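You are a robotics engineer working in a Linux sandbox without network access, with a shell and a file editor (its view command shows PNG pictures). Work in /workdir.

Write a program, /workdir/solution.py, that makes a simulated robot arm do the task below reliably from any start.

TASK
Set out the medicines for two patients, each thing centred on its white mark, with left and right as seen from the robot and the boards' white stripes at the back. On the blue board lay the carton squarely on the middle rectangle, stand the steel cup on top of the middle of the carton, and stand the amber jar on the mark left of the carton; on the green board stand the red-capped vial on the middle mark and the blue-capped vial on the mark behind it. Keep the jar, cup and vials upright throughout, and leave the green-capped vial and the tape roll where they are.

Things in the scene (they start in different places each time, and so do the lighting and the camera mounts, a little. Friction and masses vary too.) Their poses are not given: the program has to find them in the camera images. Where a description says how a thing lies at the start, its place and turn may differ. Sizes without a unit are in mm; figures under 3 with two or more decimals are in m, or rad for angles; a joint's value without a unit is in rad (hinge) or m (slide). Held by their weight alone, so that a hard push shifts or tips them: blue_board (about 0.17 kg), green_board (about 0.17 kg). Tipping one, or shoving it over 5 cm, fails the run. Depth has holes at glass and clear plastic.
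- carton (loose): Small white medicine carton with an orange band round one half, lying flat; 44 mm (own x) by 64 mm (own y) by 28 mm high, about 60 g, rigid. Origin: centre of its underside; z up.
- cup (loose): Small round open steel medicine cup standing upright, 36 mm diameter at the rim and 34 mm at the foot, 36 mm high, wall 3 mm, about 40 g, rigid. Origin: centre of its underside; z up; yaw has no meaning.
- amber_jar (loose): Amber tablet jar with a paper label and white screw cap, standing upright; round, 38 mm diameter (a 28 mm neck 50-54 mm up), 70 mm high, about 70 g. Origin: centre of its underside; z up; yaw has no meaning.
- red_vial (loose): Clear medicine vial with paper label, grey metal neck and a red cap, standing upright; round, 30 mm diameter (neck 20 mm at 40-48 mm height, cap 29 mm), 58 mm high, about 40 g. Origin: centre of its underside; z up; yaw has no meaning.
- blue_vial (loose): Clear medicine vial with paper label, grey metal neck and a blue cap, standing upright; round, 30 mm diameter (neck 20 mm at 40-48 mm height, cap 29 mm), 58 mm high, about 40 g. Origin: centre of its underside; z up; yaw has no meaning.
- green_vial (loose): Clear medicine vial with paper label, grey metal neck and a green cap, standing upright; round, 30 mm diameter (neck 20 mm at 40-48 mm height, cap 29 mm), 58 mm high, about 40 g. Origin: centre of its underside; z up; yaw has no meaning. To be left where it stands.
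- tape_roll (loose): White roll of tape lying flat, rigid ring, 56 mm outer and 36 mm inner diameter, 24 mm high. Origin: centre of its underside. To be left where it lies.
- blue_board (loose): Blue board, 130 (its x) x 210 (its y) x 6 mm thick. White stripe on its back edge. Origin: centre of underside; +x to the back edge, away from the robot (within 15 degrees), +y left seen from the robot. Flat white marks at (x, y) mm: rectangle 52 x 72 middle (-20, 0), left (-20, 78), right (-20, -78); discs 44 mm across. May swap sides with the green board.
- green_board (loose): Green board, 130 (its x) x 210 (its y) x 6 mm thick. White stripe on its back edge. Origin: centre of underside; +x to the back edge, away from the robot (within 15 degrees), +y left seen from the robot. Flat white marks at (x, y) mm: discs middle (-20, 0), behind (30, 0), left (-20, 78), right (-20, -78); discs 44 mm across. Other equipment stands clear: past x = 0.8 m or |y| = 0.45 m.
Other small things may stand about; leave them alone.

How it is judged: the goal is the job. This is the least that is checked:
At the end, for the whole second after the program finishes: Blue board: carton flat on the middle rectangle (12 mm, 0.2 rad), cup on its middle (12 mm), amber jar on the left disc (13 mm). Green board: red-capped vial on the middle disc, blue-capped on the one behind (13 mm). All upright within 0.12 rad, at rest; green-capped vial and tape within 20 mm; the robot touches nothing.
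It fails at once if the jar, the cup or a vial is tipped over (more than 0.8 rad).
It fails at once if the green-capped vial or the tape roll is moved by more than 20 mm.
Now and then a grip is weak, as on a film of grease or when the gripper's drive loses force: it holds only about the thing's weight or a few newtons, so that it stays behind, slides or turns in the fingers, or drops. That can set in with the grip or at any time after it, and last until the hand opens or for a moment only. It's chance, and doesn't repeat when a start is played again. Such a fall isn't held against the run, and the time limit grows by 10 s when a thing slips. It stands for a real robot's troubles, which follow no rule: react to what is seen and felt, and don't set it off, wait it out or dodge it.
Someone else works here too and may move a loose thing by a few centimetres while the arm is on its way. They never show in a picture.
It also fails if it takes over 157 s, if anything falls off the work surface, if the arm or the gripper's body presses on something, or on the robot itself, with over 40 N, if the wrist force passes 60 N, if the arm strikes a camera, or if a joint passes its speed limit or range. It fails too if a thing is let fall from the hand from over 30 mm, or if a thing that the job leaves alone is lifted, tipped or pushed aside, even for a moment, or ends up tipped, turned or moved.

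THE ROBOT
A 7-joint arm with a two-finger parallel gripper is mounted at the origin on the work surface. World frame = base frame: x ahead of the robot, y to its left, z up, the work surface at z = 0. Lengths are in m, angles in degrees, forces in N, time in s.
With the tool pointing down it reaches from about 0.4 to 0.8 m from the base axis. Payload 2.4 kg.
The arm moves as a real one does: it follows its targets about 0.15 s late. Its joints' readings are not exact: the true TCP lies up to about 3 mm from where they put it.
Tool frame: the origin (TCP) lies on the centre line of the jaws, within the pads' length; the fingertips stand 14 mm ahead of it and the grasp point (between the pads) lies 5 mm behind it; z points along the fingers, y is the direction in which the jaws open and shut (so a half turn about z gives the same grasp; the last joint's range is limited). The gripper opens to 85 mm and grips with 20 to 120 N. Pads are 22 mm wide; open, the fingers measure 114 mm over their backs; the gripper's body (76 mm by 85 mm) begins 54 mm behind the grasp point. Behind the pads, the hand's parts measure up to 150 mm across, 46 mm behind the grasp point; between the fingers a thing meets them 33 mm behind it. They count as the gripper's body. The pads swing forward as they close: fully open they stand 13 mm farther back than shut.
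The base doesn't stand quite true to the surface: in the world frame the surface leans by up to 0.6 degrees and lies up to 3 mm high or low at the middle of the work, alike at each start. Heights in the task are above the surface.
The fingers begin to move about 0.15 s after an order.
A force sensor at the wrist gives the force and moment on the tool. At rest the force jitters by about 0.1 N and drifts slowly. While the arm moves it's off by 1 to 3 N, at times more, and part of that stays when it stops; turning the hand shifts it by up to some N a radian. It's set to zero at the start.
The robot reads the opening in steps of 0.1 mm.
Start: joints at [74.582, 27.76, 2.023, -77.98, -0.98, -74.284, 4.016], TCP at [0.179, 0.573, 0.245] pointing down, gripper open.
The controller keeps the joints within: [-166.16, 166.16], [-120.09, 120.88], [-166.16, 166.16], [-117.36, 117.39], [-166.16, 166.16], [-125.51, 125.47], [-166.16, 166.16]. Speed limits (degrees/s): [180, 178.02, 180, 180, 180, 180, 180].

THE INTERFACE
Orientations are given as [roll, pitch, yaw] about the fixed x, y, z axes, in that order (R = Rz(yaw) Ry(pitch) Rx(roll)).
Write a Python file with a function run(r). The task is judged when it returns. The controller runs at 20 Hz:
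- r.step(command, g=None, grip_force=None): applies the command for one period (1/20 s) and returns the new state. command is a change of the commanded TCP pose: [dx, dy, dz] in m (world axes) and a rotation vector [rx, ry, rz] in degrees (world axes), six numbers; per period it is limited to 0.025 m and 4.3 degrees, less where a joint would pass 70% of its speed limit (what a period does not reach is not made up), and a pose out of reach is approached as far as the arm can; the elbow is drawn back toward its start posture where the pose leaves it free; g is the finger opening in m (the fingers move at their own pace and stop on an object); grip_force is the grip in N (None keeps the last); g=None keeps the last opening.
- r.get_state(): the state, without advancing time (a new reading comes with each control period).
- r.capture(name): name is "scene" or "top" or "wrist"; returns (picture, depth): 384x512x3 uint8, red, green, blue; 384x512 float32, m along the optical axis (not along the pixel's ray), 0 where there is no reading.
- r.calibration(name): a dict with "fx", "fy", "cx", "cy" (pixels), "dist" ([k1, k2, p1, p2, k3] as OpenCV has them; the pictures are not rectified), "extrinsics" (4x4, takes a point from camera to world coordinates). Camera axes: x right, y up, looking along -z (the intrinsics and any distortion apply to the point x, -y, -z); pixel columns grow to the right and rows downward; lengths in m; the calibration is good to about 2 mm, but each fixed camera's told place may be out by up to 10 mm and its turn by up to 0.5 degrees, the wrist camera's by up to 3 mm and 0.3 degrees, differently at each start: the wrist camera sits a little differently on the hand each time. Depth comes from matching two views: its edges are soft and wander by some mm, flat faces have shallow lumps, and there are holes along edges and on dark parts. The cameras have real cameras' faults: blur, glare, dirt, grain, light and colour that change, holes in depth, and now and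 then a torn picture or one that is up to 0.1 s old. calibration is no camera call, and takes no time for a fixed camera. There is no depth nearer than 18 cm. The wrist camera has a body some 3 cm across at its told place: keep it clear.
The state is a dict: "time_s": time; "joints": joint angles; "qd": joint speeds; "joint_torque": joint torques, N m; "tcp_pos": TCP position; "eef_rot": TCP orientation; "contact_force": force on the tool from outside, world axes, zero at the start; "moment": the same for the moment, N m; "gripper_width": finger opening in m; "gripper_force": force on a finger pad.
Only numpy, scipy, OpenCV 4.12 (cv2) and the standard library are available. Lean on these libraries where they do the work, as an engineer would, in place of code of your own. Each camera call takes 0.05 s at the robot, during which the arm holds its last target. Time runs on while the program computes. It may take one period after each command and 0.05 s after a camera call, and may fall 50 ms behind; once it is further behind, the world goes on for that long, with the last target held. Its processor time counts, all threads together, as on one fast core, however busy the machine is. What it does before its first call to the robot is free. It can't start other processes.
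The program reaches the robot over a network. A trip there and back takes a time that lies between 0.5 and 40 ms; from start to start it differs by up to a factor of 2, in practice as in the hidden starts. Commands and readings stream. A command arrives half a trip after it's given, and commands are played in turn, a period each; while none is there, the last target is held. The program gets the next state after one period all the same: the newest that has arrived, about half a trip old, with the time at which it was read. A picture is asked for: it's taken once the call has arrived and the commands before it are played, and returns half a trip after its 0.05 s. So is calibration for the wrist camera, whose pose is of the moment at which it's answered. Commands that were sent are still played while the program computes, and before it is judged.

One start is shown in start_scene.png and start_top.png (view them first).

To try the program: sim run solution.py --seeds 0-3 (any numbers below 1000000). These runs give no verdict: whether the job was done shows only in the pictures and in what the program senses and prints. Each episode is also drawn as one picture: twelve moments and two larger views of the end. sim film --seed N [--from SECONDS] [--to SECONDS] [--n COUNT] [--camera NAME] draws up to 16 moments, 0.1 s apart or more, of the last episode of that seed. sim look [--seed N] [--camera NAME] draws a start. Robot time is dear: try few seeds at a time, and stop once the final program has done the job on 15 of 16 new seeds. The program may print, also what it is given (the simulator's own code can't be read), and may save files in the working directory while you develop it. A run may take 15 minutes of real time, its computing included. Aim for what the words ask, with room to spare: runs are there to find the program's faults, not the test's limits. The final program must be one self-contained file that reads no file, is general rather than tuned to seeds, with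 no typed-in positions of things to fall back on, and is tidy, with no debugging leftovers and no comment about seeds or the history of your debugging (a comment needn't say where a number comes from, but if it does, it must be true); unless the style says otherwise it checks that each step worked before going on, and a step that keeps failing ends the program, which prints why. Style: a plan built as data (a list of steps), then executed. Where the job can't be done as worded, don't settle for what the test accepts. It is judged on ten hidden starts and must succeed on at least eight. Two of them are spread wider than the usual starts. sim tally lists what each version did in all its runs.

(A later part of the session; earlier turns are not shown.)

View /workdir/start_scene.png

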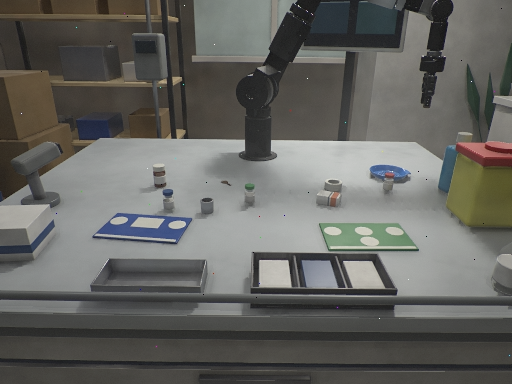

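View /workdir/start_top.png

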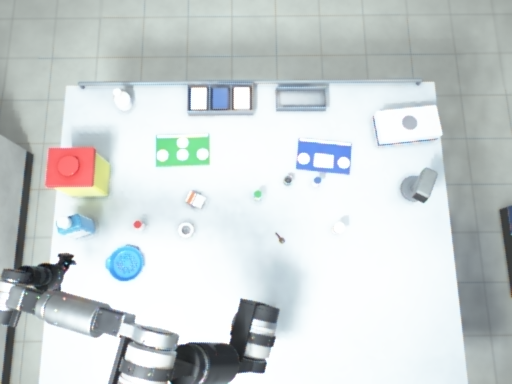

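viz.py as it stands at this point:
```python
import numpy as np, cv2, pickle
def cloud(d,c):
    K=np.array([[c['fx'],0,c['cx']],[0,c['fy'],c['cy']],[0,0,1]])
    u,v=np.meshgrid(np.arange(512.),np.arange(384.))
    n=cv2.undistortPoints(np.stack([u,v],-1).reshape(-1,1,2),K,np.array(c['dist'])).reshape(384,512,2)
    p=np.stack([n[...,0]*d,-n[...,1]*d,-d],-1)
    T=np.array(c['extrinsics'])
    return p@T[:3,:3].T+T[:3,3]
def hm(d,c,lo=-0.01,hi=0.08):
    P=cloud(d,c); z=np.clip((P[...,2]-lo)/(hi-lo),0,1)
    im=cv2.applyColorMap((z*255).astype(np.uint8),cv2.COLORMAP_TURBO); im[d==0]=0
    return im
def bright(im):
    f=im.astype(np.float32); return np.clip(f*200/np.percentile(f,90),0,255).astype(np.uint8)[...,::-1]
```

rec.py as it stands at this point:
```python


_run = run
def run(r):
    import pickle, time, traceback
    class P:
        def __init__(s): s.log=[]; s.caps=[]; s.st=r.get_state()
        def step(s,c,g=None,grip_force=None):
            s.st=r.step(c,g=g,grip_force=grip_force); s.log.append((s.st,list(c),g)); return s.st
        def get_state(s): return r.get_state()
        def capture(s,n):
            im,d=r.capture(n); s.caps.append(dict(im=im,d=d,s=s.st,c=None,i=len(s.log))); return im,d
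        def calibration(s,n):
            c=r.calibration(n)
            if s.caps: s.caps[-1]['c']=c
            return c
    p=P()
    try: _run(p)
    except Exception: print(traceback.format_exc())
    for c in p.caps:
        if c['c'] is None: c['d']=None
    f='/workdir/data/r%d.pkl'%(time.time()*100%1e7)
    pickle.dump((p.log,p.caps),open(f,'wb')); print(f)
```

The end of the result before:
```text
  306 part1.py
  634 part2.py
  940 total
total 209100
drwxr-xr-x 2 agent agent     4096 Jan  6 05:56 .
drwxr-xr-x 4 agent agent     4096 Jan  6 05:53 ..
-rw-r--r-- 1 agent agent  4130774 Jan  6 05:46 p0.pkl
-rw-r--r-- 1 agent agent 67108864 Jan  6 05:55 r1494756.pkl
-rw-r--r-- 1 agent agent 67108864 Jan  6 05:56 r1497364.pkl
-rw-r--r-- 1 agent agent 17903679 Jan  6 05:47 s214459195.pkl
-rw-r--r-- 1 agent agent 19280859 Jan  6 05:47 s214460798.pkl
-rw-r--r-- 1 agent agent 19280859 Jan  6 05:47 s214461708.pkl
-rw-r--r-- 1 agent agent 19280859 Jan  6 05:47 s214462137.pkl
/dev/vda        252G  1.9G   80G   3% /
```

```bash
cd /workdir; rm data/r*.pkl; python3 - <<'E'
s=open('rec.py').read()
s=s.replace("""        if c['c'] is None: c['d']=None
""","""        c['d']=None if c['c'] is None else cv2.imencode('.png',(c['d']*20000).clip(0,65535).astype(np.uint16))[1]
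        c['im']=cv2.imencode('.jpg',c['im'],[1,96,cv2.IMWRITE_JPEG_SAMPLING_FACTOR,cv2.IMWRITE_JPEG_SAMPLING_FACTOR_444])[1]
""")
open('rec.py','w').write(s)
E
cat >> viz.py <<'E'
def load(f):
    log,caps=pickle.load(open(f if '/' in f else f'data/{f}.pkl','rb'))
    for c in caps:
        c['im']=cv2.imdecode(c['im'],1); c['t']=c['s']['time_s']
        if c['d'] is not None: c['d']=cv2.imdecode(c['d'],-1).astype(np.float32)/20000
    return log,caps
def sheet(ims,n,f):
    ims=list(ims)
    while len(ims)%n: ims.append(ims[0]*0)
    cv2.imwrite(f,np.vstack([np.hstack(ims[i:i+n]) for i in range(0,len(ims),n)]))
E
cat solution.py rec.py > dev.py; time sim run dev.py --seeds 3-6
```

```text
seed 3: ran (108.34 s, 0.72 s of it while the program computed)
  peaks (forces smoothed over 0.04 s; joint_speed as a share of its limit): {'wrist_N': 14.15, 'joint_speed': 0.49}; upsets: ['carton was moved 25 mm at 6.8 s']
  printed:
      18.5 s  camera offset [ 0.2 -0.4] mm
      22.7 s  moving the carton, clearance 91 mm
      35.7 s  carton is in place, 0.6 mm and 0.1 deg off
      38.5 s  moving the cup, clearance 31 mm
      45.3 s  cup: the grip was lost
      45.8 s  moving the cup, clearance 32 mm
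      58.8 s  cup is in place, 0.3 mm and 0.0 deg off
      61.7 s  moving the amber_jar, clearance 67 mm
      72.5 s  amber_jar is in place, 1.9 mm and 0.0 deg off
      74.5 s  moving the blue_vial, clearance 87 mm
      89.7 s  blue_vial is in place, 0.3 mm and 0.0 deg off
      92.6 s  moving the red_vial, clearance 9 mm
     103.8 s  red_vial is in place, 1.0 mm and 0.0 deg off
     106.6 s  all in place: carton 0.8 mm, cup 0.6 mm, amber_jar 1.3 mm, blue_vial 0.8 mm, red_vial 0.4 mm
    /workdir/data/r1517801.pkl
seed 4: ran (91.59 s, 0.47 s of it while the program computed)
  peaks (forces smoothed over 0.04 s; joint_speed as a share of its limit): {'wrist_N': 14.01, 'joint_speed': 0.38}
  printed:
      18.4 s  camera offset [-0.  -0.3] mm
      20.2 s  moving the carton, clearance 47 mm
      30.5 s  carton is in place, 0.6 mm and 0.0 deg off
      31.9 s  moving the cup, clearance 29 mm
      43.4 s  cup is in place, 0.2 mm and 0.0 deg off
      45.0 s  moving the amber_jar, clearance 170 mm
      54.7 s  amber_jar is in place, 0.9 mm and 0.0 deg off
      57.5 s  moving the blue_vial, clearance 26 mm
      73.2 s  blue_vial is in place, 1.3 mm and 0.0 deg off
      75.0 s  moving the red_vial, clearance 95 mm
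      87.0 s  red_vial is in place, 1.8 mm and 0.0 deg off
      89.9 s  all in place: carton 0.4 mm, cup 0.6 mm, amber_jar 0.7 mm, blue_vial 0.2 mm, red_vial 1.0 mm
    /workdir/data/r1515584.pkl
seed 5: ran (105.44 s, 0.65 s of it while the program computed)
  peaks (forces smoothed over 0.04 s; joint_speed as a share of its limit): {'wrist_N': 19.57, 'joint_speed': 0.33}
  printed:
      18.1 s  camera offset [ 2.2 -1.1] mm
      20.5 s  moving the carton, clearance 67 mm
      34.2 s  carton is in place, 0.9 mm and 0.1 deg off
      38.0 s  moving the cup, clearance 29 mm
      53.2 s  cup is in place, 1.2 mm and 0.0 deg off
      55.0 s  moving the amber_jar, clearance 30 mm
      67.4 s  amber_jar is in place, 1.1 mm and 0.0 deg off
      70.4 s  moving the blue_vial, clearance 28 mm
      80.5 s  blue_vial is in place, 0.9 mm and 0.0 deg off
      84.4 s  moving the red_vial, clearance 163 mm
      99.4 s  red_vial is in place, 0.9 mm and 0.0 deg off
     103.5 s  all in place: carton 1.9 mm, cup 0.6 mm, amber_jar 1.0 mm, blue_vial 0.2 mm, red_vial 0.9 mm
    /workdir/data/r1517291.pkl
seed 6: ran (113.28 s, 0.62 s of it while the program computed)
  peaks (forces smoothed over 0.04 s; joint_speed as a share of its limit): {'wrist_N': 34.23, 'joint_speed': 0.32}
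  printed:
      18.1 s  camera offset [-0.  -1.2] mm
      20.6 s  moving the carton, clearance 53 mm
      30.3 s  carton is in place, 1.4 mm and 0.4 deg off
      31.8 s  moving the cup, clearance 178 mm
      44.5 s  cup is in place, 1.0 mm and 0.0 deg off
      47.5 s  moving the amber_jar, clearance 32 mm
      61.7 s  amber_jar is in place, 1.0 mm and 0.0 deg off
      63.1 s  moving the blue_vial, clearance 144 mm
      72.4 s  blue_vial is in place, 1.2 mm and 0.0 deg off
      74.5 s  moving the red_vial, clearance 72 mm
      94.0 s  red_vial: the arm does not reach [ 0.725  0.189  0.046 20.   ]
     111.4 s  stopped: the red_vial is not to be seen standing anywhere near
    /workdir/data/r1519202.pkl
seed 3 drawn, picture: /workdir/pics/film_11_3.png
seed 4 drawn, picture: /workdir/pics/film_11_4.png
seed 5 drawn, picture: /workdir/pics/film_11_5.png
seed 6 drawn, picture: /workdir/pics/film_11_6.png
4 run

real	3m23.458s
user	0m0.027s
sys	0m0.011s
```

```bash
cd /workdir; cat > tl.py <<'E'
from viz import *; import sys
np.set_printoptions(precision=1,suppress=True,linewidth=170)
log,caps=load(sys.argv[1]); a,b=float(sys.argv[2]),float(sys.argv[3]); k=int(sys.argv[4]) if len(sys.argv)>4 else 2
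for s,c,g in log[::k]:
    if a<=s['time_s']<=b: print('%.2f'%s['time_s'],s['tcp_pos']*1000,'%.0f'%s['eef_rot'][2],'F',s['contact_force'],'w %.1f gf %.1f'%(s['gripper_width']*1000,s['gripper_force']),g)
C=[c for c in caps if a<=c['t']<=b]
C=[C[int(i)] for i in np.linspace(0,len(C)-1,min(len(C),30))]
sheet([cv2.putText(bright(c['im'])[130:,70:390].copy(),'%.1f'%c['t'],(5,20),0,0.7,(0,255,255),2) for c in C],6,'pics/a.png')
E
python3 tl.py r1519202 75 95 4; sim film --seed 6 --from 78 --to 96 --n 16
```

View /workdir/pics/a.png

```text
75.03 [345.6 320.1 129.2] 100 F [-1.1  0.2  0.1] w 76.2 gf 0.0 0.06
75.23 [345.4 320.6 129.1] 100 F [-1.1 -0.1 -0. ] w 59.9 gf 0.0 0.06
75.43 [345.9 321.1 127.2] 100 F [-1.5  0.4  0.3] w 59.9 gf 0.0 0.06
75.63 [345.7 321.  113.3] 100 F [-1.3  0.3  0. ] w 59.9 gf 0.0 0.06
75.83 [345.4 320.6  95.8] 100 F [-1.   0.6  0. ] w 59.9 gf 0.0 0.06
76.03 [345.4 320.6  78.6] 100 F [-1.1  0.5 -0.3] w 59.9 gf 0.0 0.06
76.23 [345.4 320.6  61.4] 100 F [-0.9  0.1  0.1] w 59.9 gf 0.0 0.06
76.43 [345.3 320.5  44.5] 100 F [-1.1  0.5 -0.2] w 59.9 gf 0.0 0.06
76.63 [345.1 320.3  35.1] 100 F [-1.2  0.2 -0.3] w 59.9 gf 0.0 0.06
76.83 [345.3 320.5  34.6] 100 F [-1.1  0.4  0.1] w 59.9 gf 0.0 0.0
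77.03 [345.1 320.2  34.3] 100 F [-1.   0.2  0. ] w 43.1 gf 0.0 0.0
77.23 [345.1 320.2  34.4] 100 F [-1.5  0.   3.8] w 28.7 gf 39.1 0.0
77.61 [345.2 320.4  34.4] 100 F [-0.9  0.3 -0.6] w 29.7 gf 3.2 0.0
77.97 [345.4 320.6  45. ] 100 F [-1.  -0.4 -0.2] w 29.7 gf 2.9 0.0
78.33 [345.4 320.6  53.8] 100 F [-1.1  0.  -0.4] w 29.5 gf 3.2 0.0
78.68 [349.5 319.   55.2] 98 F [-1.8  0.5 -0.1] w 29.2 gf 3.2 0.0
79.04 [377.3 300.1  54.3] 88 F [-0.6  1.1  0.4] w 29.3 gf 3.4 0.0
79.39 [410.  275.1  54. ] 76 F [-0.2  0.5  0.3] w 29.3 gf 3.2 0.0
79.76 [443.  249.6  53.9] 63 F [0.3 0.8 0.7] w 29.3 gf 3.2 0.0
80.11 [476.3 226.9  53.7] 50 F [ 0.6 -0.9  0.8] w 29.3 gf 3.1 0.0
80.47 [513.  208.3  53.7] 37 F [-2.  -0.2  4.7] w 27.5 gf 39.0 0.0
80.83 [551.5 197.4  53.6] 25 F [-0.1 -1.2  3.5] w 27.5 gf 39.5 0.0
81.17 [567.4 194.4  53.5] 20 F [-0.2 -1.7  3.2] w 27.5 gf 39.4 0.0
81.38 [568.1 194.8  53.5] 20 F [-0.3 -2.1  3.6] w 27.5 gf 39.5 0.0
81.58 [568.2 195.   53.5] 20 F [-0.5 -2.1  4.9] w 27.5 gf 39.6 0.0
81.78 [568.2 195.   53.5] 20 F [-0.6 -2.3  4.9] w 27.5 gf 39.6 0.0
81.97 [568.2 195.   53.4] 20 F [-0.4 -2.6  4.9] w 27.5 gf 39.6 0.0
82.17 [568.2 195.   53.4] 20 F [-0.1 -2.6  4.7] w 27.5 gf 39.5 0.0
82.38 [568.2 195.1  53.4] 20 F [ 0.1 -2.7  4.5] w 27.5 gf 39.5 0.0
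82.58 [568.2 195.2  53.4] 20 F [ 0.1 -2.6  4.5] w 27.5 gf 39.5 0.0
82.96 [568.5 195.3  53.3] 20 F [-2.2 -1.6 10.9] w 27.5 gf 40.2 0.0
83.31 [583.8 194.1  53.4] 20 F [ 0.1 -0.8  1.5] w 27.5 gf 39.4 0.0
83.67 [607.2 191.4  53.3] 20 F [ 0.2 -1.5  1.4] w 27.5 gf 39.5 0.0
84.03 [623.7 189.6  53.2] 20 F [ 0.6 -1.3  0.4] w 27.5 gf 39.4 0.0
84.30 [625.5 189.4  53.1] 20 F [-0.1 -1.1  2.8] w 27.5 gf 39.6 0.0
84.50 [626.1 189.6  53.2] 20 F [ 0.6 -1.6  0.5] w 27.5 gf 39.4 0.0
84.70 [625.9 189.5  53.2] 20 F [ 0.8 -1.3  0.1] w 27.5 gf 39.4 0.0
84.90 [625.8 189.4  53.3] 20 F [ 1.2 -1.3 -0.6] w 27.5 gf 39.4 0.0
85.10 [625.8 189.4  53.4] 20 F [ 1.2 -1.3 -0.5] w 27.5 gf 39.4 0.0
85.30 [625.8 189.4  53.4] 20 F [ 1.2 -1.2 -0.5] w 27.5 gf 39.4 0.0
85.50 [625.8 189.4  53.4] 20 F [ 1.2 -1.3 -0.5] w 27.5 gf 39.4 0.0
85.81 [625.8 189.4  53.4] 20 F [ 1.1 -1.4 -0.4] w 27.5 gf 39.4 0.0
86.16 [631.9 189.2  54.3] 20 F [ 0.4 -1.2 -0.6] w 27.5 gf 39.4 0.0
86.52 [653.2 187.8  53.2] 20 F [ 0.3 -0.5 -0.4] w 27.5 gf 39.4 0.0
86.88 [672.4 186.6  53.2] 20 F [-9.9 -0.1  9. ] w 27.5 gf 40.5 0.0
87.22 [679.2 188.4  53.7] 20 F [-12.6   1.8  10.7] w 27.5 gf 41.5 0.0
87.42 [679.3 188.4  53.6] 20 F [-13.1   1.7  13.3] w 27.5 gf 41.7 0.0
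87.62 [682.8 187.5  53.5] 20 F [-9.7  3.5  8.1] w 27.5 gf 42.4 0.0
87.93 [683.9 186.7  53.4] 20 F [-11.1   3.4   9.6] w 27.5 gf 42.5 0.0
88.28 [688.1 186.3  53.2] 20 F [-10.6   1.5   5.4] w 27.5 gf 42.6 0.0
88.64 [709.5 185.1  53.4] 20 F [ 0.7 -2.2  4.1] w 27.5 gf 40.8 0.0
89.00 [726.5 185.7  53.5] 20 F [-0.5 -2.   5.2] w 27.5 gf 40.9 0.0
89.35 [730.2 186.3  52.3] 20 F [-0.4 -0.9 15.3] w 27.5 gf 41.9 0.0
89.55 [732.3 187.   50.5] 20 F [ 2.5  0.5 17.9] w 27.5 gf 41.7 0.0
89.75 [732.4 187.2  50.4] 20 F [ 2.6 -0.5 18.8] w 27.5 gf 41.7 0.0
89.95 [732.  187.4  50. ] 20 F [ 9.2 -1.3 27.2] w 27.5 gf 42.6 0.0
90.15 [731.7 187.5  49.7] 20 F [11.7 -1.1 32.3] w 27.5 gf 43.1 0.0
90.35 [722.3 188.3  43.2] 20 F [ 4.8 -1.1 11.3] w 27.5 gf 39.5 0.0
90.55 [720.1 188.8  40.9] 20 F [ 3.  -2.4  9.7] w 27.5 gf 38.8 0.0
90.75 [719.9 189.   40.5] 20 F [ 4.  -1.8  9.6] w 27.5 gf 38.9 0.0
90.95 [720.1 188.9  40.8] 20 F [-0.9 -1.5  5.5] w 27.5 gf 39.0 0.0
91.15 [721.4 188.9  41.5] 20 F [-0.3 -2.   3.3] w 27.5 gf 39.1 0.0
91.35 [726.3 189.2  46. ] 20 F [ 1.3 -1.1 -0.4] w 27.5 gf 39.4 0.0
91.55 [726.9 189.3  47.1] 20 F [ 1.  -1.2 -0.3] w 27.5 gf 39.4 0.0
91.75 [727.1 189.4  47.6] 20 F [ 1.2 -1.4 -0.6] w 27.5 gf 39.4 0.0
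91.95 [727.3 189.4  47.8] 20 F [ 1.1 -1.4 -0.5] w 27.5 gf 39.4 0.0
92.15 [727.6 189.5  47.8] 20 F [ 1.1 -1.3 -0.6] w 27.5 gf 39.4 0.0
92.35 [727.7 189.5  47. ] 20 F [ 1.  -1.1 -0.2] w 27.5 gf 39.4 0.0
92.55 [727.3 189.4  43.9] 20 F [ 1.2 -1.  -0.4] w 27.5 gf 39.4 0.0
92.75 [727.7 189.6  42.6] 20 F [ 2.3 -0.6  4.1] w 27.5 gf 39.8 0.046
92.95 [726.5 189.3  43. ] 20 F [ 1.2 -1.2  0.2] w 44.4 gf 0.0 0.046
93.15 [726.7 189.3  44.1] 20 F [ 1.2 -1.  -0.3] w 46.0 gf 0.0 0.046
93.35 [725.5 188.9  52.1] 20 F [ 1.8 -1.2 -0.3] w 46.0 gf 0.0 0.046
93.55 [727.2 189.2  80.4] 20 F [ 1.2 -1.8 -1.1] w 46.0 gf 0.0 0.046
93.75 [727.3 189.3 110.2] 20 F [ 1.3 -1.1  0.2] w 46.0 gf 0.0 0.046
93.95 [727.5 189.7 135.2] 20 F [ 1.3 -1.1  0.7] w 46.0 gf 0.0 0.046
94.26 [718.3 187.3 138.5] 20 F [ 2.2 -0.9  0.1] w 48.4 gf 0.0 0.085
94.46 [695.8 176.9 138.3] 20 F [ 0.8 -1.6  0.5] w 76.7 gf 0.0 0.085
94.66 [695.1 177.4 137. ] 20 F [ 1.4 -1.3  0. ] w 85.0 gf 0.0 0.085
94.86 [694.3 177.4 136.2] 20 F [ 1.3 -1.5  0. ] w 85.0 gf 0.0 0.085
picture: /workdir/pics/part_0_6.png
```

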